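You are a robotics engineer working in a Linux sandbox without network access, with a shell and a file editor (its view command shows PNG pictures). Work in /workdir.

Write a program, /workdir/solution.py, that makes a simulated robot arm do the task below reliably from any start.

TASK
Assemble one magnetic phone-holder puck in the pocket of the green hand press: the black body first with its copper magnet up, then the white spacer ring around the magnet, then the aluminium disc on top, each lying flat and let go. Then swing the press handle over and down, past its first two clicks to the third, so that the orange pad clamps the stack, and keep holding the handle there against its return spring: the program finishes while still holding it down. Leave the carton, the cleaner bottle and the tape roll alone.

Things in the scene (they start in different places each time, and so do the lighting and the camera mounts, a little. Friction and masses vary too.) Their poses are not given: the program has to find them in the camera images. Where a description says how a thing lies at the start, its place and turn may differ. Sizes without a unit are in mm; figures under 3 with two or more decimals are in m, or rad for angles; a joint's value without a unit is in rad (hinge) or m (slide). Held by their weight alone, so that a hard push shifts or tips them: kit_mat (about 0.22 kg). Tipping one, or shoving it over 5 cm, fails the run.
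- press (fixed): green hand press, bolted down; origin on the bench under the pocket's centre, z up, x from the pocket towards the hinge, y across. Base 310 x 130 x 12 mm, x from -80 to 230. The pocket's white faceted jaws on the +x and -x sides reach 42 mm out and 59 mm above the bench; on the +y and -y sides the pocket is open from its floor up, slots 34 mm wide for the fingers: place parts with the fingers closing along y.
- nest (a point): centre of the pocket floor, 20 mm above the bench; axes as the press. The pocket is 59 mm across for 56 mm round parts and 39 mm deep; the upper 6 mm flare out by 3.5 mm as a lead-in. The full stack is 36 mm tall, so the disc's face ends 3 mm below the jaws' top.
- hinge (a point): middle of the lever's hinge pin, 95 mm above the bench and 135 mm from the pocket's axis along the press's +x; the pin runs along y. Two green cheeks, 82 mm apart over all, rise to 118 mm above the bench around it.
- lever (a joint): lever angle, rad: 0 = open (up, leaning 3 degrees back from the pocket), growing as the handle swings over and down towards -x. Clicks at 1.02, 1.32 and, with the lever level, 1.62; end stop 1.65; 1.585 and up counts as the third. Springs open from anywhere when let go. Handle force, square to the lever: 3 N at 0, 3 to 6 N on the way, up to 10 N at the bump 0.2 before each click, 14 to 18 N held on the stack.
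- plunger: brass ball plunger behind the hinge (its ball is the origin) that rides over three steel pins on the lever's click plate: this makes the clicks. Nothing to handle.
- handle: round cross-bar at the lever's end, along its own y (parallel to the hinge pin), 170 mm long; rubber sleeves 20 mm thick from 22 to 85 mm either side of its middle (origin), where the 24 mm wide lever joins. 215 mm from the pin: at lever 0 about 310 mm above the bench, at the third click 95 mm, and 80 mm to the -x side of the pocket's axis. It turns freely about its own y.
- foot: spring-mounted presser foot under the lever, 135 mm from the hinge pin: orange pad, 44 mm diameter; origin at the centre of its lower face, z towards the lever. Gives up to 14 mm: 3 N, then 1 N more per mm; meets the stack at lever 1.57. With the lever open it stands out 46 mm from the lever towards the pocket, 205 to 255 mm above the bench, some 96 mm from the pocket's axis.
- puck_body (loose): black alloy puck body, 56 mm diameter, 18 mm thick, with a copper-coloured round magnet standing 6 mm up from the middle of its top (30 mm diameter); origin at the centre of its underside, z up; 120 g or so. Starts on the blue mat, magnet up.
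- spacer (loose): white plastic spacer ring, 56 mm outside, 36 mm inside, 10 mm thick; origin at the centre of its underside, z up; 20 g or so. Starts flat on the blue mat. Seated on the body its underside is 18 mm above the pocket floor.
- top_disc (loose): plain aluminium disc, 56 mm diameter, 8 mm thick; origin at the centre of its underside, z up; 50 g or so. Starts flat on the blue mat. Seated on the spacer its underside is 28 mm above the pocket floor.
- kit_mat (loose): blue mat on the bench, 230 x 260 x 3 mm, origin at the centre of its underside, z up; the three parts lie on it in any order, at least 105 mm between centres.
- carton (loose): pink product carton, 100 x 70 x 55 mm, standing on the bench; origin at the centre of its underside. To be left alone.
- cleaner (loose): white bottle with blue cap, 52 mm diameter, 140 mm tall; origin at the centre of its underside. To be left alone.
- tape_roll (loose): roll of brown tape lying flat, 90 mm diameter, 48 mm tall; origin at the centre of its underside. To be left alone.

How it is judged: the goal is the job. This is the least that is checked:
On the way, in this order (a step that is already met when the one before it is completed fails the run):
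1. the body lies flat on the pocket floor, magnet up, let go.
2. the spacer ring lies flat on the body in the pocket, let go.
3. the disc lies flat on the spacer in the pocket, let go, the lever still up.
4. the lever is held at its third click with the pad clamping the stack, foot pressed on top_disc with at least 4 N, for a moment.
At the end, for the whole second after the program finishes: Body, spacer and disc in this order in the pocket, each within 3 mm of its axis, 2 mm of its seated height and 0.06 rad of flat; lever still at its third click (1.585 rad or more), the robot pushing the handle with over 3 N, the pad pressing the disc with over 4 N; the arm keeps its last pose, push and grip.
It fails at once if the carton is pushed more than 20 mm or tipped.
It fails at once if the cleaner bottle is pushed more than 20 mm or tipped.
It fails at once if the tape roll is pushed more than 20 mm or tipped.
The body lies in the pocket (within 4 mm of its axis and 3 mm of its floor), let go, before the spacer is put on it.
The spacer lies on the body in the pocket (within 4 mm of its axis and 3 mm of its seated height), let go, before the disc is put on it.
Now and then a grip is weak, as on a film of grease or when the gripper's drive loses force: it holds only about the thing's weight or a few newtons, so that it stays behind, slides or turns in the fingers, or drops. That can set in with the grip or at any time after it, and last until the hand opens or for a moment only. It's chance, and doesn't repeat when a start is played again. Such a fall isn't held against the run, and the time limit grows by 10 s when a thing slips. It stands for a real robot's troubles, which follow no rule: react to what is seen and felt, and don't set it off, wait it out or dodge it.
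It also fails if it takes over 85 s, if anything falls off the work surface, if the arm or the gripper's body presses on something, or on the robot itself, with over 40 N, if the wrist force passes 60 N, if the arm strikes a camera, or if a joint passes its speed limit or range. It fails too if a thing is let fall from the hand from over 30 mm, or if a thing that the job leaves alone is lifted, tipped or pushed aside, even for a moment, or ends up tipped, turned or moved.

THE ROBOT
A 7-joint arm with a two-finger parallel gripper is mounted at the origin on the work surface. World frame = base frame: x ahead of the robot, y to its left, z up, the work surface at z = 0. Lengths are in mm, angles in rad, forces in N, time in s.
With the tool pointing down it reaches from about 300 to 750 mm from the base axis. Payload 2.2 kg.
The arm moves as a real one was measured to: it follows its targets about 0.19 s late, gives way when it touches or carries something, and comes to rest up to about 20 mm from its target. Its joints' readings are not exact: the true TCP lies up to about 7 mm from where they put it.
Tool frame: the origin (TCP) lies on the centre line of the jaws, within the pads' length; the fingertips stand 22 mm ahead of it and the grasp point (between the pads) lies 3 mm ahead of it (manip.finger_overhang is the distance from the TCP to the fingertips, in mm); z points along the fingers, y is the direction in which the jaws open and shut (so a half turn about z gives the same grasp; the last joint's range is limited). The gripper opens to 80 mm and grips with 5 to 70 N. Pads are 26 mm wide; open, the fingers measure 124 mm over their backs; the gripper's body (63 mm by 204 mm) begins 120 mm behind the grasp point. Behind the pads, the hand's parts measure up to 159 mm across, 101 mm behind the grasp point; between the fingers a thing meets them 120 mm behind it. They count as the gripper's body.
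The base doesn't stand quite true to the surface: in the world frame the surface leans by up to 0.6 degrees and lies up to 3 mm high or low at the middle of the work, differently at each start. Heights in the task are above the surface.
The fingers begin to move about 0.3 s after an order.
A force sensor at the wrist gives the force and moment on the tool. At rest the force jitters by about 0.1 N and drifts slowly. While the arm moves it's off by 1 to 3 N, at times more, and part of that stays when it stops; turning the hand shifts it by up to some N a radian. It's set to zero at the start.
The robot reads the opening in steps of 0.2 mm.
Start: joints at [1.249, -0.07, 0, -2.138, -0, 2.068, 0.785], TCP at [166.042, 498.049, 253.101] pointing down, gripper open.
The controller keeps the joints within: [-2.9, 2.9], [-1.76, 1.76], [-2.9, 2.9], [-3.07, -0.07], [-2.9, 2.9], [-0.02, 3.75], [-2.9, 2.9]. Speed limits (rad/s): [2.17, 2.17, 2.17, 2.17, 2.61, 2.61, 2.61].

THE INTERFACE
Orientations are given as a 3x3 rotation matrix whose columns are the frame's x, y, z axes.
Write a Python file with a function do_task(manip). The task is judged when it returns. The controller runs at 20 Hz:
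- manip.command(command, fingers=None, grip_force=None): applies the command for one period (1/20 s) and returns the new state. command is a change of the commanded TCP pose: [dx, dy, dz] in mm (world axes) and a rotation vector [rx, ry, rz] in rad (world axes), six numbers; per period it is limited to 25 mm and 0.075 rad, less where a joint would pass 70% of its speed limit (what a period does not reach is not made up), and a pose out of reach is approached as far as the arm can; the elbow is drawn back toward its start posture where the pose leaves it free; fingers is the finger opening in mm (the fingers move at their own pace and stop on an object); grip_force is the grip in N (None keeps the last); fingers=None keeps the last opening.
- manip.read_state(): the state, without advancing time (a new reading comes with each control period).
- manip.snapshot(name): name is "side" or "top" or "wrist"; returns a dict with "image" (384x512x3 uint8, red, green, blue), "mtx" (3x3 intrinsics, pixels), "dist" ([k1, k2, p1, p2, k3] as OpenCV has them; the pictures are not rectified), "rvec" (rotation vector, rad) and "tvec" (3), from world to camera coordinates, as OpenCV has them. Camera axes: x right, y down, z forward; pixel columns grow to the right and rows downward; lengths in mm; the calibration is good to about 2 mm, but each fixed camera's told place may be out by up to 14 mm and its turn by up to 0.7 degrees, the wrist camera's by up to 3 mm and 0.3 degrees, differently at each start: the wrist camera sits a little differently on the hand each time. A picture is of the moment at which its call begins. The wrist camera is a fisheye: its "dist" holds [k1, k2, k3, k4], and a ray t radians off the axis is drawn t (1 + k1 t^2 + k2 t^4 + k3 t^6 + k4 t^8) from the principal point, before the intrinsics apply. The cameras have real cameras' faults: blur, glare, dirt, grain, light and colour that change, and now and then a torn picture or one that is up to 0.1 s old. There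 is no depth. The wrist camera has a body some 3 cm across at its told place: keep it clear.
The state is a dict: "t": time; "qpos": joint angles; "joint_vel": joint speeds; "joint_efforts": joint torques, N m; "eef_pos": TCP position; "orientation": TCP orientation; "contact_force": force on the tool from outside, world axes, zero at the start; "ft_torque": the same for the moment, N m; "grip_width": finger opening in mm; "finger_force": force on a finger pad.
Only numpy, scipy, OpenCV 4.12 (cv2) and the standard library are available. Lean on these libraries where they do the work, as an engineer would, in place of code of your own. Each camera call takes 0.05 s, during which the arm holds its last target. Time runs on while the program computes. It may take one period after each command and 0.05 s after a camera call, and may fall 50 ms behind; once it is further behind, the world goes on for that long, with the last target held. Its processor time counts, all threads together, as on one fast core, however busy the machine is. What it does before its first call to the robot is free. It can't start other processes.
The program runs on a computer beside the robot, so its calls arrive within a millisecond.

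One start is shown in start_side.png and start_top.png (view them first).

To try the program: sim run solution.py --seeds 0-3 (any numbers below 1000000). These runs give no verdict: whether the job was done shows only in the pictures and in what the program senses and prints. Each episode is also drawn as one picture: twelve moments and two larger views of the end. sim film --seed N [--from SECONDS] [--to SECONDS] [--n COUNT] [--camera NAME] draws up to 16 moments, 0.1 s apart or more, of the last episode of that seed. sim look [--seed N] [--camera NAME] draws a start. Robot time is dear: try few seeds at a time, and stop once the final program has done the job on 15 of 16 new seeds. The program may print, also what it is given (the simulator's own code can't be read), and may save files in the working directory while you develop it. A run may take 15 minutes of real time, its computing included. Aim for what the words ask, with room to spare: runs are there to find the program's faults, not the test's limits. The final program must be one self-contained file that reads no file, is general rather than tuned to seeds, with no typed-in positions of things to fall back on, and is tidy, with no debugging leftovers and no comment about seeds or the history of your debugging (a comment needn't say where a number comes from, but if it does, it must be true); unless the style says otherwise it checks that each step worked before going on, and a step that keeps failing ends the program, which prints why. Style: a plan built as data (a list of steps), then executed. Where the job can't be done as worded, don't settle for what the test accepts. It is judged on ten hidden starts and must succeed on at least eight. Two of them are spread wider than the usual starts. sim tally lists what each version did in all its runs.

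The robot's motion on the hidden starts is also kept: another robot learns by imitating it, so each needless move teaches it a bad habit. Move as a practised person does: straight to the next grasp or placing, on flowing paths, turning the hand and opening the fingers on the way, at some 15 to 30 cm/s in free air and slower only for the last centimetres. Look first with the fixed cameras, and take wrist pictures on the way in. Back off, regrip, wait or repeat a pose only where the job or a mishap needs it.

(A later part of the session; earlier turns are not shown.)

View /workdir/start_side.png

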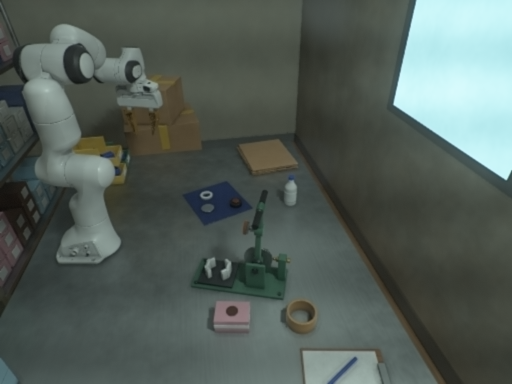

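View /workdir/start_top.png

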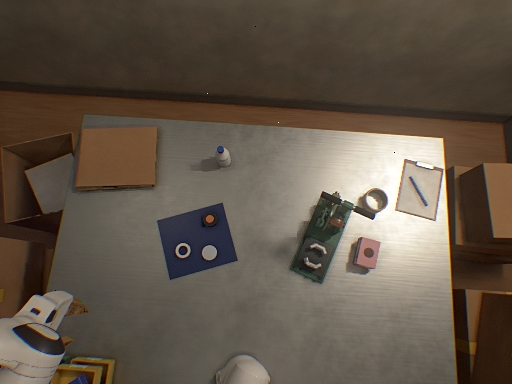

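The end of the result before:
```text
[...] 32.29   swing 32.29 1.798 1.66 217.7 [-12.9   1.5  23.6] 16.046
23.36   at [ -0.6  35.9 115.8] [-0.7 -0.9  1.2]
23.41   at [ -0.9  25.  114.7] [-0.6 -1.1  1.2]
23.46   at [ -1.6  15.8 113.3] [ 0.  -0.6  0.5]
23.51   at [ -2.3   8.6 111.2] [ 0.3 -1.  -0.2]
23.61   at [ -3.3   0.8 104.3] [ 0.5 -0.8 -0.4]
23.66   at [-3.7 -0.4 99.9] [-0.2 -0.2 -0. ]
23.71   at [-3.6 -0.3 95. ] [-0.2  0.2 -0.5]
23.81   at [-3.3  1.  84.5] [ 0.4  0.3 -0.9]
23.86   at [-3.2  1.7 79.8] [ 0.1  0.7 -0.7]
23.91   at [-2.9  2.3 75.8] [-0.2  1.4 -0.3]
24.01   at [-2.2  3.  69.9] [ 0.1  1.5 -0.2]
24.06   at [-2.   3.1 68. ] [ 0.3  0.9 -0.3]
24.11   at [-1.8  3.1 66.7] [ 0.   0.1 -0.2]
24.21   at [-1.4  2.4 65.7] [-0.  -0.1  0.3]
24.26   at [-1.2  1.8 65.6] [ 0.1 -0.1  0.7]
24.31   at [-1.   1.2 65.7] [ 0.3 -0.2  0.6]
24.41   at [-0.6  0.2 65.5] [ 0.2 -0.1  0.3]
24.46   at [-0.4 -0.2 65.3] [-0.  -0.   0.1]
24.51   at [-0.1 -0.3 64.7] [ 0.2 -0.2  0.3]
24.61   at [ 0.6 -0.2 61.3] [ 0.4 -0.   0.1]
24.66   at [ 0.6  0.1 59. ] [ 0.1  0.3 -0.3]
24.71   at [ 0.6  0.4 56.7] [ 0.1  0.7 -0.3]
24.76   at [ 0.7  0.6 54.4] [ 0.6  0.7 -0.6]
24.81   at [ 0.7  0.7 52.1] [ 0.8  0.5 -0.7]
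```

```bash
cd /workdir; cp data/r0.pkl data/rA.pkl; cp data/r1.pkl data/rB.pkl
cat > dev/cal.py <<'E'
import pickle,sys,numpy as np,cv2,re
sys.path[:0]=['dev','.']
import solution as S
np.set_printoptions(precision=2,suppress=True,linewidth=170); S.print=lambda*a:0
src=open('solution.py').read(); f=src[src.index('def fit_edges'):src.index('def sight_part')].replace("return origin + moved[:3], yaw + moved[3], fitting.mean()","return origin+moved[:3],seen - jacobian[:,:4] @ moved[:4],weight,moved[4]")
ns=dict(vars(S)); exec(f,ns)
k=np.cumsum([0,8,12,6,6,6,8]*1); n=k[-1]
for name,o in (('A',[431.1,-66.5,4.4,-.57]),('B',[517.8,-93.2,2.9,-.15])):
    log,pics,lines=pickle.load(open('data/r%s.pkl'%name,'rb')); rows=[]
    for _,st,p in pics[3:]:
        if np.linalg.norm(st['eef_pos'][:2]-o[:2])<8 and st['eef_pos'][2]<105:
            r=ns['fit_edges'](S.Picture(p),S.PRESS_FRONT,np.array(o[:3]),o[3],.01,.05)
            rows.append(np.r_[S.about_z(-o[3])@(r[0]-o[:3]),[np.median(r[1][a+m:b+m]) for a,b in zip(k,k[1:]) for m in (0,n)],r[3]])
    print(name,len(rows),np.median(rows,0)); print('    ',np.std(rows,0))
print('cols: xyz | front x2, side x2, platefront x2, plateside x2, jawmid x2, jawdiag x2, glow')
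E
python3 dev/cal.py
cat > dev/fit.py <<'E'
import sys; sys.path[:0]=['dev','.']
from a5 import *
from scipy.optimize import least_squares
import kin
dt=.0125; N=260; SEG=[]
SC=np.array([1e-3]*3+[1]*3)[:,None]
def pointJ(q):
    T=np.eye(4); o=[];z=[]
    for a,d,al,th in zip(kin.A,kin.D,kin.AL,q):
        ca,sa,c,s=np.cos(al),np.sin(al),np.cos(th),np.sin(th)
        T=T@np.array([[c,-s,0,a],[s*ca,c*ca,-sa,-sa*d],[s*sa,c*sa,ca,ca*d],[0,0,0,1]]); o.append(T[:3,3]); z.append(T[:3,2])
    o=np.array(o); z=np.array(z); M=0
    for p,m,n in ((o[2]+.3*(o[3]-o[2]),3.2,3),(o[3]+.15*(o[4]-o[3]),3.6,4),(o[4]+.3*(o[3]-o[4]),1.2,5),((o[5]+o[6])/2,1.7,6),(o[6]+130*z[6],1.9,7)):
        J=np.cross(z,p-o).T/1000*(np.arange(7)<n); M=M+m*J.T@J
    return M,z[6]
def shiftJ(J,z,L):  # Jacobian of the point L (m) behind the TCP
    return np.concatenate([J[...,:3,:]-L*np.cross(J[...,3:,:],z[...,None],axis=-2),J[...,3:,:]],-2)
if __name__=='__main__':
  for n in ('exp','A','B'):
    S,C,R=load(n); Q,Qc=qcmd(S,C,R); t=np.array([s['t'] for s in S])
    t2=np.r_[t,t[1:][np.diff(t)>.07]-.05]; Q2=np.r_[Qc,Qc[:-1][np.diff(t)>.07]]; o=np.argsort(t2); t2=t2[o];Q2=Q2[o]
    if n=='exp': sp=[(t[0],0),(3.1,0),(6.4,0),(8.2,0),(11.9,0),(13.5,0),(16,0),(17.3+.9,0)]; sp=[(a,min(a+3.3,t[-1]),0) for a,_ in sp]
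    else:
        L=pickle.load(open('data/r%s.pkl'%n,'rb'))[2]; ev=lambda k:[float(l.split()[0]) for l in L if l.split()[1]==k]
        he,to,se=ev('held'),ev('touch'),ev('seat')
        sp=[(t[0],to[0]-.15,0)]+[(h+.1,s-d,w) for h,s,d,w in zip(he,se,(1.1,.6,.3),(1.2,.2,.5))]+[(s+.55,e-.15,0) for s,e in zip(se,to[1:]+[ev('handle')[0]-.8])]
    for a,b,w in sp:
        tt=a+dt*np.arange(N); Qi=np.array([np.interp(tt,t,c) for c in Q.T]).T
        J=np.array([fk(q,290.3)[2]*SC for q in Qi[::4]]); Mz=[pointJ(q) for q in Qi[::4]]
        SEG.append((t2,Q2,tt,Qi,J,np.array([m for m,_ in Mz]),np.array([z for _,z in Mz]),tt<b,w))
  Qi,J,M0,Z,OK,Wt=[np.array([s[k] for s in SEG]) for k in range(3,9)]
  def simulate(P):
    B=len(P); g=lambda a,b:P[:,None,a:b]; p=lambda k:P[:,k,None,None,None]; out=[]
    U=np.array([[[np.interp(s[2]-d,s[0],c) for c in s[1].T] for s in SEG] for d in P[:,7]]); q=np.tile(Qi[:,0],(B,1,1)); v=0*q; I=np.eye(7); f=dt*g(22,29)
    for i in range(N):
        if i%4==0:
            j=J[:,i//4]; Js=shiftJ(np.broadcast_to(j,(B,)+j.shape),Z[None,:,i//4],p(6)); T=Js[...,:3,:].swapaxes(-1,-2)@Js[...,:3,:]; Rr=j[:,3:].swapaxes(-1,-2)@j[:,3:]
            K=750*T+p(0)*15*Rr+I*g(8,15)[...,None]; D=p(1)*37*T+p(2)*2*Rr+I*g(15,22)[...,None]; M=p(3)*M0[:,i//4]+p(4)*.1*I
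            A=M+dt*D+dt*dt*K; Ad=np.einsum('...jj->...j',A); ext=g(29,36)-j[:,2]*(Wt[:,None]*p(3)[...,0]+p(5)[...,0])
        b=(M@v[...,None])[...,0]+dt*((K@(U[...,i]-q)[...,None])[...,0]+ext)
        for _ in range(3):
            for k in range(7):
                r=b[...,k]-(A[...,k,:]*v).sum(-1)+Ad[...,k]*v[...,k]; v[...,k]=(r-np.clip(r,-f[...,k],f[...,k]))/Ad[...,k]
        q=q+dt*v
        if i%4==3:
            e=q-Qi[:,min(i+1,N-1)]; out.append(np.concatenate([(j@e[...,None])[...,0]*[1000,1000,1000,200,200,100],e[...,[1,3]]*60],-1)[:,OK[:,i]].reshape(B,-1))
    return np.concatenate(out,1)
  x=np.r_[1,1.5,1,1,1,0,.1,.07, 80,60,100,50,70,50,20, 8,12,10,10,6,4,2, .8,1,1,1.5,1.2,1.4,.8, 0,1,0,0,0,0,0]
  h=np.r_[[.03]*6,.005,.003,[1.5]*7,[.2]*7,[.03]*14]
  def jac(x):
    r=simulate(np.vstack([x,x+np.diag(h)])); return ((r[1:]-r[0])/h[:,None]).T
  r=least_squares(lambda x:simulate(x[None])[0],x,jac,bounds=(np.r_[0,0,0,.1,.1,-20,-.1,0,[0.01]*21,[-9]*7],np.r_[[20]*6,.3,.2,[500]*21,[9]*7]),x_scale=h,max_nfev=40,loss='soft_l1')
  x=r.x; print(x[:8]); print(x[8:].reshape(4,7)); print(r.fun.reshape(-1,8).std(0)); np.save('dev/armfit2.npy',x)
E
time python3 dev/fit.py
```

```text
A 13 [-0.19 -0.46 -0.    0.64  0.19  0.65  1.17 -0.42 -0.5   0.05 -0.8  -0.06 -0.79 -1.07 -0.17 -0.57]
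     [0.31 0.5  0.   0.27 0.1  0.21 0.28 0.24 0.14 0.21 0.28 0.66 0.41 0.63 0.47 0.35]
B 13 [-0.21 -0.16 -0.    0.57  0.2   0.74  0.88 -0.21 -0.29  0.05 -0.53 -0.88 -0.84 -1.39 -0.36 -0.77]
     [0.11 0.46 0.   0.07 0.09 0.21 0.25 0.11 0.12 0.26 0.28 0.32 0.23 0.67 0.46 0.33]
cols: xyz | front x2, side x2, platefront x2, plateside x2, jawmid x2, jawdiag x2, glow
[2.0209 1.5806 1.8304 2.1977 1.1221 3.2647 0.1771 0.067 ]
[[75.5521 76.1927 97.5718 53.203  70.3371 51.4844 19.0346]
 [12.6266 15.2897 13.3314 11.9504  5.1019  4.1648  2.0118]
 [ 1.4601  2.509   1.0867  1.836   1.5806  1.5164  1.024 ]
 [ 0.1772  1.9472 -0.3716 -0.4362  0.4359  0.2081  0.0268]]
[0.5542 0.6072 0.5227 0.3936 0.3187 0.1354 0.1314 0.1012]

real	0m24.554s
user	0m35.497s
sys	0m0.565s
```

```bash
cd /workdir; PYTHONPATH=dev python3 - <<'E'
from ed import *
between("# Denavit","\n\nclass Mishap",'''# Denavit-Hartenberg rows: a, d, twist in quarter turns.
LINKS = ((0, 333, 0), (0, 0, -1), (0, 316, 1), (82.5, 0, 1), (-82.5, 384, -1), (0, 0, 1), (88, 0, 1))
# The arm's servo as fitted to recorded moves, in SI units. Stiffness and damping have six
# Cartesian terms, which act at the flange, followed by seven joint terms.
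FLANGE = 177.0
STIFFNESS = np.array([750, 750, 750, 30, 30, 30, 76, 76, 98, 53, 70, 51, 19.0])
DAMPING = np.array([58, 58, 58, 3.7, 3.7, 3.7, 12.6, 15.3, 13.3, 12.0, 5.1, 4.2, 2.0])
FRICTION = np.array([1.5, 2.5, 1.1, 1.8, 1.6, 1.5, 1.0])
MAX_WRIST_TURN = 3.62  # hand yaw less the bearing from the base, with the last joint near its limit
# Corners of the open hand and its camera: tool x, tool y, height over the fingertips.
HAND_CORNERS = np.array([(sx * x, sy * y, z) for sx in (-1, 1) for sy in (-1, 1) for x, y, z in
                         ((13, 40, 0), (13, 48, 0), (13, 62, 40), (32, 80, 120), (32, 102, 139))] + [(91, -17, 170)])

# Things
PART_WIDTH = 56.0
MAT_TOP, BASE_TOP, POCKET_FLOOR, JAW_TOP = 3.0, 12.0, 20.0, 59.0
BOTTLE_RADIUS, BOTTLE_TOP = 26.0, 140.0
# The press as blocks on its centre line: x from, x to, half width, top.
PRESS_DECK = ((-80, 230, 65, BASE_TOP), (-60, 60, 55, POCKET_FLOOR), (-42, 42, 34, JAW_TOP))
PRESS_LEVER = (90, 230, 41, 320)
HINGE = np.array([135.0, 0.0, 95.0])
LEVER_LENGTH, THIRD_CLICK = 215.0, 1.62
HANDLE_Y, HANDLE_WIDTH = -52.0, 20.0
HANDLE_TILT = 0.6  # leaning the hand keeps the raised handle within reach
CLAMP_FORCE = 19.0  # more than it takes to hold the third click
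MAX_TRIES = 4
''')
rep("TOUCH_FORCE, JAM_FORCE = 3.0, 14.0","TOUCH_FORCE, JAM_FORCE, BUMP_FORCE = 3.5, 14.0, 25.0")
rep("def smoothstep(u):",'''def level(point, z):
    return np.array([point[0], point[1], z])


def apart(a, b):
    return np.hypot(a[0] - b[0], a[1] - b[1])


def beyond(force, dead_band):
    return force - np.clip(force, -dead_band, dead_band)


def smoothstep(u):''')
between("# The front of the press","PRESS_OUTLINE",'''# The front of the press as the wrist camera sees it past a part in the fingers:
# the base, the black plate on it, and the inner edges of the front jaw.
PRESS_FRONT = mirrored(
    line((-79.6, 3), (-79.6, 55), BASE_TOP, 8, 1), line((-72, 64.2), (-15, 64.2), BASE_TOP, 12, 1),
    line((-60.3, 3), (-60.3, 42), POCKET_FLOOR, 6, -1), line((-50, 54.7), (-15, 54.7), POCKET_FLOOR, 6, -1),
    line((-29.5, 1), (-29.5, 10), 53, 6), line((-28, 13.7), (-19, 22.7), 53, 8))
''')
rep("def match_edges(picture, edges, origin, yaw, reach, step=1.5):","def match_edges(picture, edges, origin, yaw, reach, step=1.5, avoid=()):")
rep("""    shift, score = peak(cv2.matchTemplate(field, template, cv2.TM_CCORR), step)
    return origin + shift, score / len(edges)""","""    scores = cv2.matchTemplate(field, template, cv2.TM_CCORR) / len(edges)
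    for point in avoid:
        scores[apart(grid(len(scores), step), point - origin) < 15] = 0
    shift, score = peak(scores, step)
    return origin + shift, score""")
rep("def survey_bench(picture):",'''def top_of_stack(picture, origin, yaw):
    """The uppermost part in the pocket, told by colour; an empty pocket passes for the disc."""
    def colour(edges):
        samples = picture.sample(picture.project(placed(edges, origin, yaw)[0][None]))
        return np.log(np.median(samples[0], axis=0) + 12)

    middle, ring = colour(arc(5, 47, 0, 20)), colour(arc(23, 45, 0, 20))
    jaw, plate = colour(line((-36, -12), (-36, 12), 57, 20)), colour(line((-56, -30), (-56, 30), POCKET_FLOOR, 20))
    print("  stack", round((middle - jaw) @ [1, 0, -1], 2), round((ring.mean() - plate.mean()) / (jaw.mean() - plate.mean()), 2))
    if (middle - jaw) @ [1, 0, -1] < 0.3:
        return DISC
    return SPACER if ring.mean() > (jaw.mean() + plate.mean()) / 2 else BODY


def survey_bench(picture):''')
rep('"""Find the parts on the mat and the press\'s (x, y, z, yaw) in a top camera picture."""','"""From a top camera picture: the parts\' spots, the press\'s (x, y, z, yaw) and the bottle\'s spot."""')
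rep("""    mat_centre = centre""","""    # The bottle's cap is the bluest thing off the mat.
    off_mat = cv2.dilate(mat.astype(np.uint8), np.ones((7, 7))) == 0
    cap = centre + peak(blue * off_mat, step)[0] - picture.centre
    bottle = level(picture.centre + cap * (BOTTLE_TOP - picture.centre[2]) / cap[2], 0.0)

    mat_centre = centre""")
rep("    return spots, np.r_[origin, yaw]","    return spots, np.r_[origin, yaw], bottle")
rep("spot = (mat_centre + offset) * [1, 1, 0] + MAT_TOP * UP","spot = level(mat_centre + offset, MAT_TOP)")
rep("np.linalg.norm(spot - other) < 70","apart(spot, other) < 70")
rep("jaw_level = base_centre * [1, 1, 0] + JAW_TOP * UP","jaw_level = level(base_centre, JAW_TOP)")
rep("origin = (jaw_level + offset) * [1, 1, 0]","origin = level(jaw_level + offset, 0.0)")

between("def tool_jacobian","class Route",'''def jacobian_at(joints, point):
    """Linear (m/s) and angular velocity of a point of the hand per unit speed of each joint."""
    origin, axes, origins, joint_axes = np.zeros(3), np.eye(3), [], []
    turns = Rotation.from_euler("XZ", np.c_[np.array(LINKS)[:, 2] * np.pi / 2, joints]).as_matrix()
    for (a, d, _), turn in zip(LINKS, turns):
        origin, axes = origin + a * axes[:, 0], axes @ turn
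        origin = origin + d * axes[:, 2]
        origins.append(origin)
        joint_axes.append(axes[:, 2])
    return np.c_[np.cross(joint_axes, point - origins) / 1000, joint_axes].T


''')
between("        jacobian = tool_jacobian","    def step(",'''        joints = self.state["qpos"]
        jacobian = jacobian_at(joints, self.position)
        springs = np.vstack([jacobian_at(joints, self.position - FLANGE * self.axes[:, 2]), np.eye(7)])
        change = np.r_[(aim[:3] - self.aim[:3]) / 1000, (hand_axes(aim) * hand_axes(self.aim).inv()).as_rotvec()]
        joint_change = np.linalg.pinv(jacobian) @ change
        self.sliding += (np.sign(joint_change) - self.sliding) * (1 - np.exp(-np.abs(joint_change) / G["w"]))
        drag = springs.T * (DAMPING - G["tau"] * STIFFNESS) @ springs @ joint_change / dt
        lead = jacobian @ np.linalg.solve(springs.T * STIFFNESS @ springs, G["ff"] * FRICTION * self.sliding + G["fv"] * drag)
        return lead * [1000, 1000, 1000, 1, 1, 1]

''')
rep("UP = np.array([0.0, 0.0, 1.0])\n","UP = np.array([0.0, 0.0, 1.0])\nG = dict(w=0.004, tau=0.12, ff=0.9, fv=1.0, lag=0.21, spread=0.05, ki=3.0, v0=150, kr=1.5, kp=0.25, shift=10, pickH=130, pickL=20, placeH=70, placeL=15)\n")
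rep("self.time - LAG + PERIOD * np.array","self.time - G['lag'] + G['spread'] * np.array")
rep("np.repeat([3.0 / (1 + (self.speed / 150) ** 2), 1.5], 3)","np.repeat([G['ki'] / (1 + (self.speed / G['v0']) ** 2), G['kr']], 3)")
rep("np.repeat([0.25, 0.0], 3)","np.repeat([G['kp'], 0.0], 3)")
rep("np.exp(-10 * dt)","np.exp(-G['shift'] * dt)")
rep('Rotation.from_matrix(self.state["orientation"])','Rotation.from_matrix(self.axes)')
rep('''        x_axis = self.state["orientation"][:, 0]
        self.aim = np.r_[self.position, np.arctan2(x_axis[1], x_axis[0]), 0.0]''','''        self.aim = np.r_[self.position, np.arctan2(self.axes[1, 0], self.axes[0, 0]), 0.0]''')
rep('''    @property
    def width(self):''','''    @property
    def axes(self):
        return np.asarray(self.state["orientation"])

    @property
    def tips(self):
        return self.position + FINGER_TIP * self.axes[:, 2]

    @property
    def width(self):''')
rep('''    def tare(self):
        self.zero''','''    def holds(self, width):
        """Whether the fingers, whose pads give a little, are shut on a thing this wide."""
        return self.fingers == 0 and width - 8 < self.width < width + 3

    def tare(self):
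        self.zero''')
rep("""            yield route.length - travelled
""","""            if np.linalg.norm(self.force) > BUMP_FORCE:
                self.stop()
                raise Mishap("the hand ran into something")
            yield route.length - travelled

    def travel(self, route):
        for _ in self.follow(route):
            pass

    def brake(self):
        velocity = (self.past[-1] - self.past[-2])[1:] / max((self.past[-1] - self.past[-2])[0], PERIOD)
        for share in (0.75, 0.5, 0.25):
            self.step(self.aim + share * PERIOD * velocity)
        self.speed = 0.0
""")
rep('''    def grasp(self, force):
        """Close the fingers and wait until they have come to rest."""''','''    def grasp(self, width, force):
        """Close the fingers on a thing this wide, and check that they hold it firmly."""''')
rep("""            self.step(self.aim)

    def release""","""            self.step(self.aim)
        if not self.holds(width):
            raise Mishap(f"the fingers shut to {self.width:.0f} mm, not {width:.0f} mm")
        if not self.hold(0.2, lambda: self.state["finger_force"] > force / 2):
            self.release(width)
            raise Mishap("the grip is weak")

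    def release""")
between("class Job:",None,'''class Job:
    """What is known about the scene, and the steps that act on it."""

    def __init__(self, manip):
        self.arm = Arm(manip)
        self.spots = {}  # part name -> centre of its underside, until it is seated
        self.lost = set()  # names of parts whose spot is only a guess
        self.press = None  # x, y, z, yaw
        self.press_sightings = deque(maxlen=5)
        self.bottle = None
        self.picked_from = None  # the spot on the mat that the latest part came from
        self.held_at = None  # the held part's underside, in the hand's axes
        self.depth_error = 0.0  # felt height less the height the wrist camera gives

    # ---- geometry

    def at_press(self, x, y, z):
        return self.press[:3] + about_z(self.press[3]) @ [x, y, z]

    def in_press(self, points):
        return (points - self.press[:3]) @ about_z(self.press[3])

    @property
    def placing_yaw(self):
        """Fingers in the slots, and the wrist camera on the side away from the presser foot."""
        return min(self.press[3] + np.pi, np.arctan2(self.press[1], self.press[0]) + MAX_WRIST_TURN)

    def seat_tolerance(self, part):
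        """How much too high a seated part may feel; the body is placed before the floor has been felt."""
        return 6.0 if part is BODY else 2.5

    def ground(self, point):
        """The point on the bench or the press's deck below this one."""
        x, y, _ = self.in_press(point)
        tops = [top for x0, x1, half, top in PRESS_DECK if x0 < x < x1 and abs(y) < half]
        return self.at_press(x, y, max(tops, default=MAT_TOP) + self.depth_error)

    def grasping_yaw(self, part):
        """The yaw nearest to the placing yaw at which the open hand has room around the part."""
        spot = self.spots[part.name]
        posts = [(self.bottle, BOTTLE_RADIUS, BOTTLE_TOP)]
        posts += [(other, PART_WIDTH / 2, 25) for name, other in self.spots.items() if name != part.name]

        def cost(yaw):
            corners = spot + (HAND_CORNERS * [1, -1, 1]) @ about_z(yaw).T
            x, y, z = self.in_press(corners).T
            gaps = [np.where(z < top - 5, np.max([x0 - x, x - x1, np.abs(y) - half], axis=0), np.inf)
                    for x0, x1, half, top in (*PRESS_DECK, PRESS_LEVER)]
            gaps += [np.where(z < top + 10, apart(corners.T, post) - radius, np.inf) for post, radius, top in posts]
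            return abs(yaw - self.placing_yaw) + 0.3 * max(0, 6 - np.min(gaps))

        yaws = self.placing_yaw + np.linspace(-1.6, 1.6, 17)
        return min(yaws[yaws < np.arctan2(spot[1], spot[0]) + MAX_WRIST_TURN + 1e-3], key=cost)

    def beside_press(self, point, height):
        """A control point between the pocket and point that keeps the hand clear of the lever."""
        x, y, _ = self.in_press(point)
        return self.at_press(min(x / 2, 10.0), 0.6 * y, height + FINGER_TIP)

    def way_to(self, spot):
        """Control points from wherever the hand is to straight above spot."""
        here = self.arm.aim[:3]
        if apart(here, self.press) < 90 and apart(spot, self.press) > 150:
            return [here + 10 * UP, level(here, self.press[2] + 160), self.beside_press(spot, 110), spot + (G["pickH"] + FINGER_TIP) * UP]
        clear = max(spot[2] + 60, self.press[2] + (110 if apart(here, self.press) < 150 else 0)) + FINGER_TIP
        if here[2] < clear and apart(here, spot) > 10:
            return [here + 5 * UP, level(here, clear + 20), level(spot, clear + 20)]
        return [level(spot, np.clip(here[2], clear, max(clear, spot[2] + G["pickH"] + FINGER_TIP)))]

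    def on_handle(self, lever):
        """The hand's pose when it holds the handle at this lever angle."""
        rise = THIRD_CLICK - lever
        grasp = HINGE + [-LEVER_LENGTH * np.cos(rise), HANDLE_Y, LEVER_LENGTH * np.sin(rise) + self.depth_error]
        pose = np.r_[self.at_press(*grasp), self.press[3] + np.pi / 2, -HANDLE_TILT * smoothstep(rise / 1.3)]
        pose[:3] -= hand_axes(pose).apply(GRASP_POINT * UP)
        return pose

    def lever_angle(self):
        x, _, z = self.in_press(self.arm.position + GRASP_POINT * self.arm.axes[:, 2]) - HINGE
        return THIRD_CLICK - np.arctan2(z - self.depth_error, -x)

    # ---- looking

    def survey(self):
        pictures = [self.arm.look("top") for _ in range(3)]
        pictures[0].image = np.sort([picture.image for picture in pictures], axis=0)[1]
        self.spots, self.press, self.bottle = survey_bench(pictures[0])

    def locate(self, part):
        """If the part has gone astray, find it again; if it fell into the pocket, press it home."""
        if part.name not in self.lost:
            return
        arm = self.arm
        arm.fingers = OPEN
        last = self.in_press(self.spots[part.name])
        others = [self.bottle, self.press[:3], *(spot for name, spot in self.spots.items() if name != part.name)]
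        for dx, dy, height in ((0, 0, 110), (20, -110, 170), (20, 110, 170), (130, 0, 170), (-90, 0, 170)):
            x, y = last[0] + dx, last[1] + dy
            vantage = self.at_press(min(x, 10.0) if abs(y) < 220 else x, y, height + FINGER_TIP)
            reach = np.hypot(*vantage[:2])
            vantage[:2] *= np.clip(reach, 340, 700) / reach
            arm.travel(Route(arm, [level(arm.aim, max(arm.aim[2], vantage[2]) + 1), vantage], self.placing_yaw))
            arm.hold(0.3)
            picture = arm.look()
            if apart(vantage, self.press) < 30 and top_of_stack(picture, self.press[:3], self.press[3]) is part:
                spot = self.at_press(0, 0, POCKET_FLOOR + part.seat)
            else:
                spot = self.scan(picture, part, vantage, others)
            if spot is not None:
                self.spots[part.name] = spot
                self.lost.remove(part.name)
                if apart(spot, self.press) < 12:
                    self.tamp(part)
                return
        raise Mishap(f"the {part.name} is not lying flat anywhere in sight")

    def scan(self, picture, part, around, others):
        """Where the picture shows the part, on the bench or on the press, or None."""
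        guesses = [level(around, self.press[2] + z) for z in (MAT_TOP, POCKET_FLOOR, 40.0, JAW_TOP)]
        matches = [match_edges(picture, part.edges, guess, picture.bearing(guess), 150, avoid=others) for guess in guesses]
        print("  scan", [(origin.round(), round(score, 2)) for origin, score in matches])
        origin, score = max(matches, key=lambda match: match[1])
        if score < 0.55:
            return None
        return origin if apart(origin, self.press) < 60 else sight_part(picture, part, self.ground(origin), 15)

    # ---- parts

    def pick(self, part):
        """Reach down around the part until the fingertips touch what it lies on, and grip it."""
        if part.name not in self.spots:
            return
        arm = self.arm
        arm.fingers = OPEN
        first = self.picked_from is None
        guess = spot = self.spots[part.name]
        in_pocket = apart(spot, self.press) < 30
        low = guess + FINGER_TIP * UP
        route = Route(arm, [*self.way_to(guess), low + G["pickL"] * UP, low - (0 if in_pocket else 25) * UP],
                      self.grasping_yaw(part), creep=25)
        sightings = deque(maxlen=3)
        self.lost.add(part.name)
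        for tick, remaining in enumerate(arm.follow(route)):
            aside, height = apart(arm.tips, spot), arm.tips[2] - spot[2]
            if remaining > 60 and np.linalg.norm(arm.force) < 5:
                arm.tare()
            elif remaining < 90 and arm.force[2] > (TOUCH_FORCE if height < 12 else 2 * TOUCH_FORCE):
                break
            if aside < (150 if first else 70) and height > part.height + 8 and tick % 3 == 0 and not in_pocket:
                by_size = first and height < 100 and aside < 30
                seen = sight_part(arm.look(), part, level(spot, guess[2] - self.depth_error),
                                  45 if len(sightings) < 3 else 15, 8.0 if by_size else 0.01)
                if seen is not None:
                    sightings.append(seen + self.depth_error * UP)
                    spot = self.spots[part.name] = np.median(sightings, axis=0)
                    route.shift[:2] = (spot - guess)[:2]
            if not sightings and not in_pocket and aside < 20 and height < part.height + 10 and remaining < 60:
                raise Mishap(f"the {part.name} is not where it was")
            clearance = arm.aim[2] - FINGER_TIP - spot[2]
            route.limit = CREEP + EASING * max(clearance - 7, 0)
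            if (aside > 8 or len(sightings) < 2) and height > part.height + 4:
                route.limit = min(route.limit, max(8.0, 3 * EASING * (clearance - part.height - 6)))
            route.limit += 3 * max(aside - 20, 0) + (CRUISE if remaining > 150 else 0)
        else:
            if not in_pocket:
                raise Mishap(f"the fingers felt nothing beside the {part.name}")
        print("touch", part.name, (arm.tips - spot).round(1), spot.round(1))
        if height > part.height + 2:
            arm.stop(rise=3.0)
            raise Mishap(f"a finger came down on the {part.name} or on something beside it")
        spot = level(spot, arm.tips[2])
        if first:
            self.press[:3] += spot - guess
            self.bottle = self.bottle + spot - guess
            self.spots = {name: other + spot - guess for name, other in self.spots.items()}
        if first or self.picked_from[0] != part.name:
            self.picked_from = part.name, spot
        self.spots[part.name] = spot
        self.lost.remove(part.name)
        arm.stop(rise=1.5)
        arm.grasp(PART_WIDTH, PART_GRIP)
        expected = level(arm.tips, spot[2] - self.depth_error)
        seen = sight_part(arm.look(), part, expected, 8)
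        self.held_at = arm.axes.T @ ((expected if seen is None else seen) - arm.position)
        print("held", self.held_at.round(1), arm.width, arm.state["finger_force"])

    def underside(self, part):
        """Where the held part is; if it has slipped out, note where to look for it."""
        arm = self.arm
        if not arm.holds(PART_WIDTH):
            self.lost.add(part.name)
            arm.fingers = OPEN
            if arm.speed > 80:
                arm.brake()
            else:
                arm.stop()
            raise Mishap(f"the {part.name} slipped out of the fingers")
        self.spots[part.name] = arm.position + arm.axes @ self.held_at
        return self.spots[part.name]

    def seated_pose(self, part):
        pose = np.r_[self.at_press(0, 0, POCKET_FLOOR + part.seat), self.placing_yaw, 0.0]
        pose[:3] -= hand_axes(pose).apply(self.held_at)
        return pose

    def place(self, part):
        """Carry the part to the pocket, lower it until it is felt to seat, and let go."""
        if part.name not in self.spots:
            return
        arm = self.arm
        planned = self.seated_pose(part)
        depth = JAW_TOP - POCKET_FLOOR - part.seat
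        mouth = planned[:3] + depth * UP
        route = Route(arm, [arm.aim[:3] + 60 * UP, self.beside_press(arm.position, 95), mouth + G["placeH"] * UP,
                            mouth + G["placeL"] * UP, planned[:3] - 30 * UP], planned[3], creep=30)
        tolerance = self.seat_tolerance(part)
        for tick, remaining in enumerate(arm.follow(route)):
            x, y, z = self.in_press(self.underside(part))
            aside, height, gap = np.hypot(x, y), z - JAW_TOP, z - POCKET_FLOOR - part.seat
            arriving = remaining < depth + 130 and aside < 60
            if (not arriving or height > 6) and np.linalg.norm(arm.force) < 4:
                arm.tare()
            if not arriving:
                continue
            print("  at", np.round([x, y, gap], 1), arm.force.round(1))
            if arm.force[2] > (TOUCH_FORCE if gap < tolerance else JAM_FORCE):
                break
            if height < 0:
                route.shift[:2] += 1.5 * PERIOD * beyond(arm.force, 1.5)[:2]
            elif height > 6 and tick % 3 == 0 and (aside < 25 or len(self.press_sightings) < 4):
                seen = sight_press(arm.look(), self.press[:3], self.press[3], 20)
                if seen is not None:
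                    self.press_sightings.append(seen)
                    self.press = np.median(self.press_sightings, axis=0)
                    route.shift = self.seated_pose(part) - planned
            above_seat = arm.aim[2] - self.seated_pose(part)[2]
            entry_speed = 50.0 if height < 2 else np.interp(aside, [2.0, 4.0], [50.0, 5.0])
            route.limit = min(entry_speed + EASING * max(above_seat - depth - 3, 0),
                              CREEP + EASING * max(above_seat - tolerance, 0)) + 3 * max(aside - 15, 0)
        print("seat", part.name, np.round([x, y, gap], 1), self.press.round(2))
        arm.stop()
        if gap > max(tolerance, part.height - 1):
            self.put_back(part)
            raise Mishap(f"the {part.name} stuck {gap:.0f} mm above its seat")
        arm.release(PART_WIDTH)
        if not -8 < gap < tolerance:
            self.lost.add(part.name)
            raise Mishap(f"the {part.name} was felt {gap:+.0f} mm from its seat")
        self.depth_error += gap
        del self.spots[part.name]
        top_of_stack(arm.look(), self.press[:3], self.press[3])

    def put_back(self, part):
        """Lay a badly held part down where it came from, to take it afresh."""
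        arm = self.arm
        spot = self.picked_from[1]
        route = Route(arm, [*self.way_to(spot), spot + 60 * UP, spot], self.placing_yaw, creep=FINGER_TIP + 15)
        for remaining in arm.follow(route):
            self.underside(part)
            if remaining < 90 and arm.force[2] > 2 * TOUCH_FORCE:
                break
        arm.stop()
        arm.release(PART_WIDTH)
        self.lost.add(part.name)

    def tamp(self, part):
        """Press on a part in the pocket with the fingertips, and feel whether it is seated."""
        arm = self.arm
        arm.fingers = 38.0
        top = self.at_press(0, 0, POCKET_FLOOR + part.seat + part.height + self.depth_error)
        low = top + FINGER_TIP * UP
        route = Route(arm, [level(top, arm.aim[2] + 1), level(top, arm.aim[2] - 30), low - 25 * UP],
                      self.placing_yaw, creep=25 + 30)
        arm.tare()
        for _ in arm.follow(route):
            gap = arm.tips[2] - top[2]
            if arm.force[2] > (TOUCH_FORCE if gap < self.seat_tolerance(part) else JAM_FORCE):
                break
        print("tamp", part.name, round(gap, 1))
        arm.stop(rise=3.0)
        if gap < -self.seat_tolerance(part) - 1:
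            self.lost.add(part.name)
            raise Mishap(f"the {part.name} is not in the pocket after all")
        if gap < self.seat_tolerance(part):
            del self.spots[part.name]
        else:
            self.spots[part.name] = top + max(gap / 2 - part.height, 2 - part.height) * UP
        arm.hold(0.3)
        arm.release(70)

    # ---- handle

    def take_handle(self):
        arm = self.arm
        arm.fingers, arm.trimming = OPEN, True
        goal = self.on_handle(0.0)
        back = -hand_axes(goal).apply(UP)
        points = [goal[:3] + 85 * back, goal[:3] + 10 * back, goal[:3]]
        if self.in_press(arm.position)[2] < 200:
            points = [arm.aim[:3] + 20 * UP, level(arm.aim, self.press[2] + 190), self.at_press(10, HANDLE_Y, 345)] + points
        elif np.linalg.norm(arm.position - goal[:3]) < 40:
            points = [goal[:3] + back, goal[:3]]
        arm.travel(Route(arm, points, *goal[3:], turning=(0.15, 0.85), creep=0))
        arm.fingers = 0.0
        arm.hold(0.25)
        arm.tare()
        arm.trimming = False
        arm.grasp(HANDLE_WIDTH, HANDLE_GRIP)
        print("handle", arm.width, arm.force.round(1))

    def turn_lever(self, lever, relief):
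        """One period on the handle's arc, yielding to forces that do not turn the lever."""
        rise = THIRD_CLICK - self.lever_angle()
        across = np.array([[-np.cos(rise), 0, np.sin(rise)], [0, 1, 0]]) @ about_z(self.press[3]).T
        relief += 3.0 * PERIOD * beyond(across @ self.arm.force, 2.5)
        self.arm.step(self.on_handle(lever) + np.r_[relief @ across, 0, 0])

    def swing(self):
        """Pull the lever over and down until the pad clamps the stack, and stay there."""
        arm = self.arm
        lever, rate, relief = 0.0, 0.0, np.zeros(2)
        trouble = None
        while trouble is None and not (self.lever_angle() > THIRD_CLICK - 0.06 and arm.force[2] > CLAMP_FORCE):
            wanted = min(np.interp(self.lever_angle(), [1.15, 1.55], [0.9, 0.25]),
                         np.interp(arm.force[2], [CLAMP_FORCE - 4, CLAMP_FORCE], [0.9, 0.1]))
            rate = min(rate + 2.0 * PERIOD, wanted)
            lever += rate * PERIOD
            self.turn_lever(lever, relief)
            print("  swing", round(lever, 3), round(self.lever_angle(), 3), relief.round(1), (about_z(-self.press[3]) @ arm.force).round(1), arm.width, arm.state["finger_force"])
            if not arm.holds(HANDLE_WIDTH) or self.lever_angle() > THIRD_CLICK + 0.15:
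                trouble = "the handle slipped in the fingers"
            elif np.linalg.norm(arm.force) > 1.4 * BUMP_FORCE:
                trouble = "the lever is blocked"
        if trouble is None:
            arm.hold(0.5)
            print("end", round(self.lever_angle(), 3), arm.force.round(1))
            if arm.holds(HANDLE_WIDTH) and arm.force[2] > CLAMP_FORCE - 3:
                return
            trouble = "the handle did not stay down"
        # The spring would fling the lever open, so lead it back before letting go.
        rate = 0.0
        while lever > 0.05 and arm.width > HANDLE_WIDTH / 3:
            rate = min(rate + 2.0 * PERIOD, 0.8, 0.1 + 2.0 * lever)
            lever -= rate * PERIOD
            self.turn_lever(lever, relief)
        arm.hold(0.2)
        arm.release(60)
        raise Mishap(trouble)


# ---------------------------------------------------------------- the plan

# After a mishap the plan resumes this many steps back.
Step = namedtuple("Step", "name action arguments back")

PLAN = [
    Step("survey the bench", Job.survey, (), 0),
    *(step for part in PARTS for step in (
        Step(f"locate the {part.name}", Job.locate, (part,), 0),
        Step(f"pick up the {part.name}", Job.pick, (part,), 1),
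        Step(f"seat the {part.name}", Job.place, (part,), 2))),
    Step("take the handle", Job.take_handle, (), 0),
    Step("swing the lever to the third click", Job.swing, (), 1),
]


def do_task(manip):
    job = Job(manip)
    failures = Counter()
    index = 0
    while index < len(PLAN):
        step = PLAN[index]
        try:
            step.action(job, *step.arguments)
            index += 1
        except Mishap as mishap:
            failures[step.name] += 1
            print(f"{job.arm.time:.1f} s, {step.name}: {mishap}")
            if failures[step.name] == MAX_TRIES:
                print(f"Giving up: could not {step.name} in {MAX_TRIES} tries.")
                return
            index -= step.back
    print(f"Done at {job.arm.time:.1f} s: holding the handle down with {job.arm.force[2]:.0f} N.")
''')
save()
E
cat > dev/fake.py <<'E'
import numpy as np,sys
sys.path[:0]=['/workdir/dev','/workdir']
from kin import fk
from fit import pointJ,shiftJ,SC
from scipy.spatial.transform import Rotation as Ro
import solution as S
X=np.load('/workdir/dev/armfit2.npy'); Q0=np.array([1.249,-.07,0,-2.138,0,2.068,.785])
LO=np.array([-2.9,-1.76,-2.9,-3.07,-2.9,-.02,-2.9]);HI=np.array([2.9,1.76,2.9,-.07,2.9,3.75,2.9]); VM=np.array([2.17]*4+[2.61]*3)*.7*.05
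class Fake:
    """Arm surrogate with idealised vision and vertical contacts only."""
    def __init__(s,press,spots,rng,fs=1):
        s.q=Q0.copy(); s.v=0*Q0; s.qc=Q0.copy(); s.p,s.R,_=fk(Q0,290.3); s.t=0; s.h=[Q0.copy()]*3; s.fs=fs; s.clip=0
        s.press,s.spots,s.rng=press,spots,rng; s.w=80; s.orders=[80]*6; s.n=0; s.F=np.zeros(3); s.log=[]; s.was=False; s.upd()
    def upd(s):
        s.pos,R,s.J=fk(s.q,290.3); s.st=dict(t=s.t,eef_pos=s.pos,orientation=R,qpos=s.q.copy(),contact_force=s.F+s.rng.normal(0,.3,3),grip_width=s.w,finger_force=30*(s.w<54)+40*(s.w<17))
    def read_state(s): return s.st
    def snapshot(s,n): s.tick()
    def tick(s):
        s.h=s.h[1:]+[s.qc.copy()]; j=s.J*SC; M0,z=pointJ(s.q); Js=shiftJ(j,z,X[6]); T=Js[:3].T@Js[:3]; Rr=j[3:].T@j[3:]; dt=.0125
        K=750*T+X[0]*15*Rr+np.diag(X[8:15]); D=X[1]*37*T+X[2]*2*Rr+np.diag(X[15:22]); M=X[3]*M0+X[4]*.1*np.eye(7); f=dt*X[22:29]*s.fs
        near=S.apart(s.pos,s.press)<20; floor=22+(20+[0,18,28][min(s.n,2)]+1 if near else 3)
        s.F=np.zeros(3); kc=0
        if s.n>=3 and s.w<17 and s.pos[2]<102: floor=102; kc=1.5
        elif s.pos[2]<floor: kc=6
        s.F[2]=kc*(floor-s.pos[2]); A=M+dt*D+dt*dt*K+dt*(200*(kc>0))*np.outer(j[2],j[2]); ext=X[29:36]-j[2]*(X[5]-2*s.F[2])
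        for k in range(4):
            u=(k+1)/4+1-X[7]/.05+.0; u=max(u+0,-1); u+=0; i=int(np.floor(u)); qc=s.h[max(i,0)]+(u-i)*(s.h[min(i+1,2)]-s.h[max(i,0)])
            b=M@s.v+dt*(K@(qc-s.q)+ext)
            for _ in range(3):
                for a in range(7):
                    r=b[a]-A[a]@s.v+A[a,a]*s.v[a]; s.v[a]=(r-min(max(r,-f[a]),f[a]))/A[a,a]
            s.q=s.q+dt*s.v
        g=s.orders.pop(0); s.orders.append(s.orders[-1]); lo=53 if s.n<3 else 16; s.w=max(lo,s.w+np.clip(g-s.w,-5,5))
        if s.w<54 and s.n<3: s.was=True
        if s.was and s.w>70: s.was=False; s.n+=1
        s.t+=.05; s.upd(); s.log.append(dict(s.st,aim=s.arm.aim.copy(),n=s.n,F=s.F[2]))
    def command(s,c,fingers=None,grip_force=None):
        p=s.p+c[:3]; R=Ro.from_rotvec(c[3:]).as_matrix()@s.R; q=s.qc.copy(); s.orders[-1]=fingers
        for it in range(2):
            pp,r,J=fk(q,290.3); J=J*SC; Ji=J.T@np.linalg.inv(J@J.T+1e-5*np.eye(6)); q+=Ji@np.r_[(p-pp)/1000,Ro.from_matrix(R@r.T).as_rotvec()]
            if it==0: q+=(np.eye(7)-Ji@J)@(Q0-q)*.02
        k=np.max(abs(q-s.qc)/VM); s.clip=max(s.clip,k); s.qc=np.clip(s.qc+(q-s.qc)/max(k,1),LO,HI); s.p,s.R,_=fk(s.qc,290.3); s.tick(); return s.st
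def episode(press,spots,seed,fs=1,handle=True,verbose=False):
    rng=np.random.default_rng(seed); f=Fake(press,spots,rng,fs); err=np.r_[rng.normal(0,10,2),rng.normal(0,2)]; n=lambda s:np.r_[rng.normal(0,s,2),0]
    S.Picture=lambda s:None; S.top_of_stack=lambda*a:None; out=[]; S.print=lambda*a:out.append((f.t,)+a)
    def survey(j): f.arm=j.arm; j.spots={k:v+err+n(2) for k,v in spots.items()}; j.press=press+np.r_[err+n(2),rng.normal(0,.02)]; j.bottle=np.array([900,900,0.])
    S.PLAN[0]=S.PLAN[0]._replace(action=survey)
    def sp(p,part,guess,reach,d=0):
        if reach==8: return guess+(spots[part.name]-guess)*[1,1,0]*np.abs(f.st['orientation'][:,0])**2
        return S.level(spots[part.name],3 if d>1 else guess[2])+n(.4+.004*S.apart(f.pos,guess)*5)
    S.sight_part=sp; S.sight_press=lambda*a:press+np.r_[n(.3),rng.normal(0,.004)]
    plan=S.PLAN[:]
    if not handle: del S.PLAN[-2:]
    S.do_task(f); S.PLAN[:]=plan
    if verbose: [print(*o) for o in out if not o[1].startswith(' ')]
    return f,out
def scene(rng):
    press=np.array([rng.uniform(420,550),rng.uniform(-240,30),0,rng.uniform(-.6,-.15)])
    return press,{p.name:np.array([x+rng.uniform(-20,20),rng.uniform(240,360),3]) for p,x in zip(S.PARTS,rng.permutation([380,500,610]))}
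if __name__=='__main__':
    from plot import plot
    f,out=episode(*scene(np.random.default_rng(1)),1,verbose=True); g=lambda k:np.array([s[k] for s in f.log]); t=g('t');P=g('eef_pos');A=g('aim')
    due=np.array([np.interp(t-.16,t,c) for c in A.T]).T
    plot([('z',t,np.c_[P[:,2],A[:,2]]),('err',t,P-due[:,:3]),('v',t,np.linalg.norm(np.gradient(P,t,axis=0),axis=1)),('F',t,g('F'))])
E
time python3 dev/fake.py
```

View /workdir/dev/o.png

```text
Traceback (most recent call last):
  File "/workdir/dev/fake.py", line 62, in <module>
    f,out=episode(*scene(np.random.default_rng(1)),1,verbose=True); g=lambda k:np.array([s[k] for s in f.log]); t=g('t');P=g('eef_pos');A=g('aim')
          ~~~~~~~^^^^^^^^^^^^^^^^^^^^^^^^^^^^^^^^^^^^^^^^^^^^^^^^^
  File "/workdir/dev/fake.py", line 54, in episode
    S.do_task(f); S.PLAN[:]=plan
    ~~~~~~~~~^^^
  File "/workdir/solution.py", line 931, in do_task
    step.action(job, *step.arguments)
    ~~~~~~~~~~~^^^^^^^^^^^^^^^^^^^^^^
  File "/workdir/solution.py", line 665, in locate
    spot = self.scan(picture, part, vantage, others)
  File "/workdir/solution.py", line 677, in scan
    matches = [match_edges(picture, part.edges, guess, picture.bearing(guess), 150, avoid=others) for guess in guesses]
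                                                       ^^^^^^^^^^^^^^^
AttributeError: 'NoneType' object has no attribute 'bearing'

real	0m1.712s
user	0m1.907s
sys	0m0.279s
```

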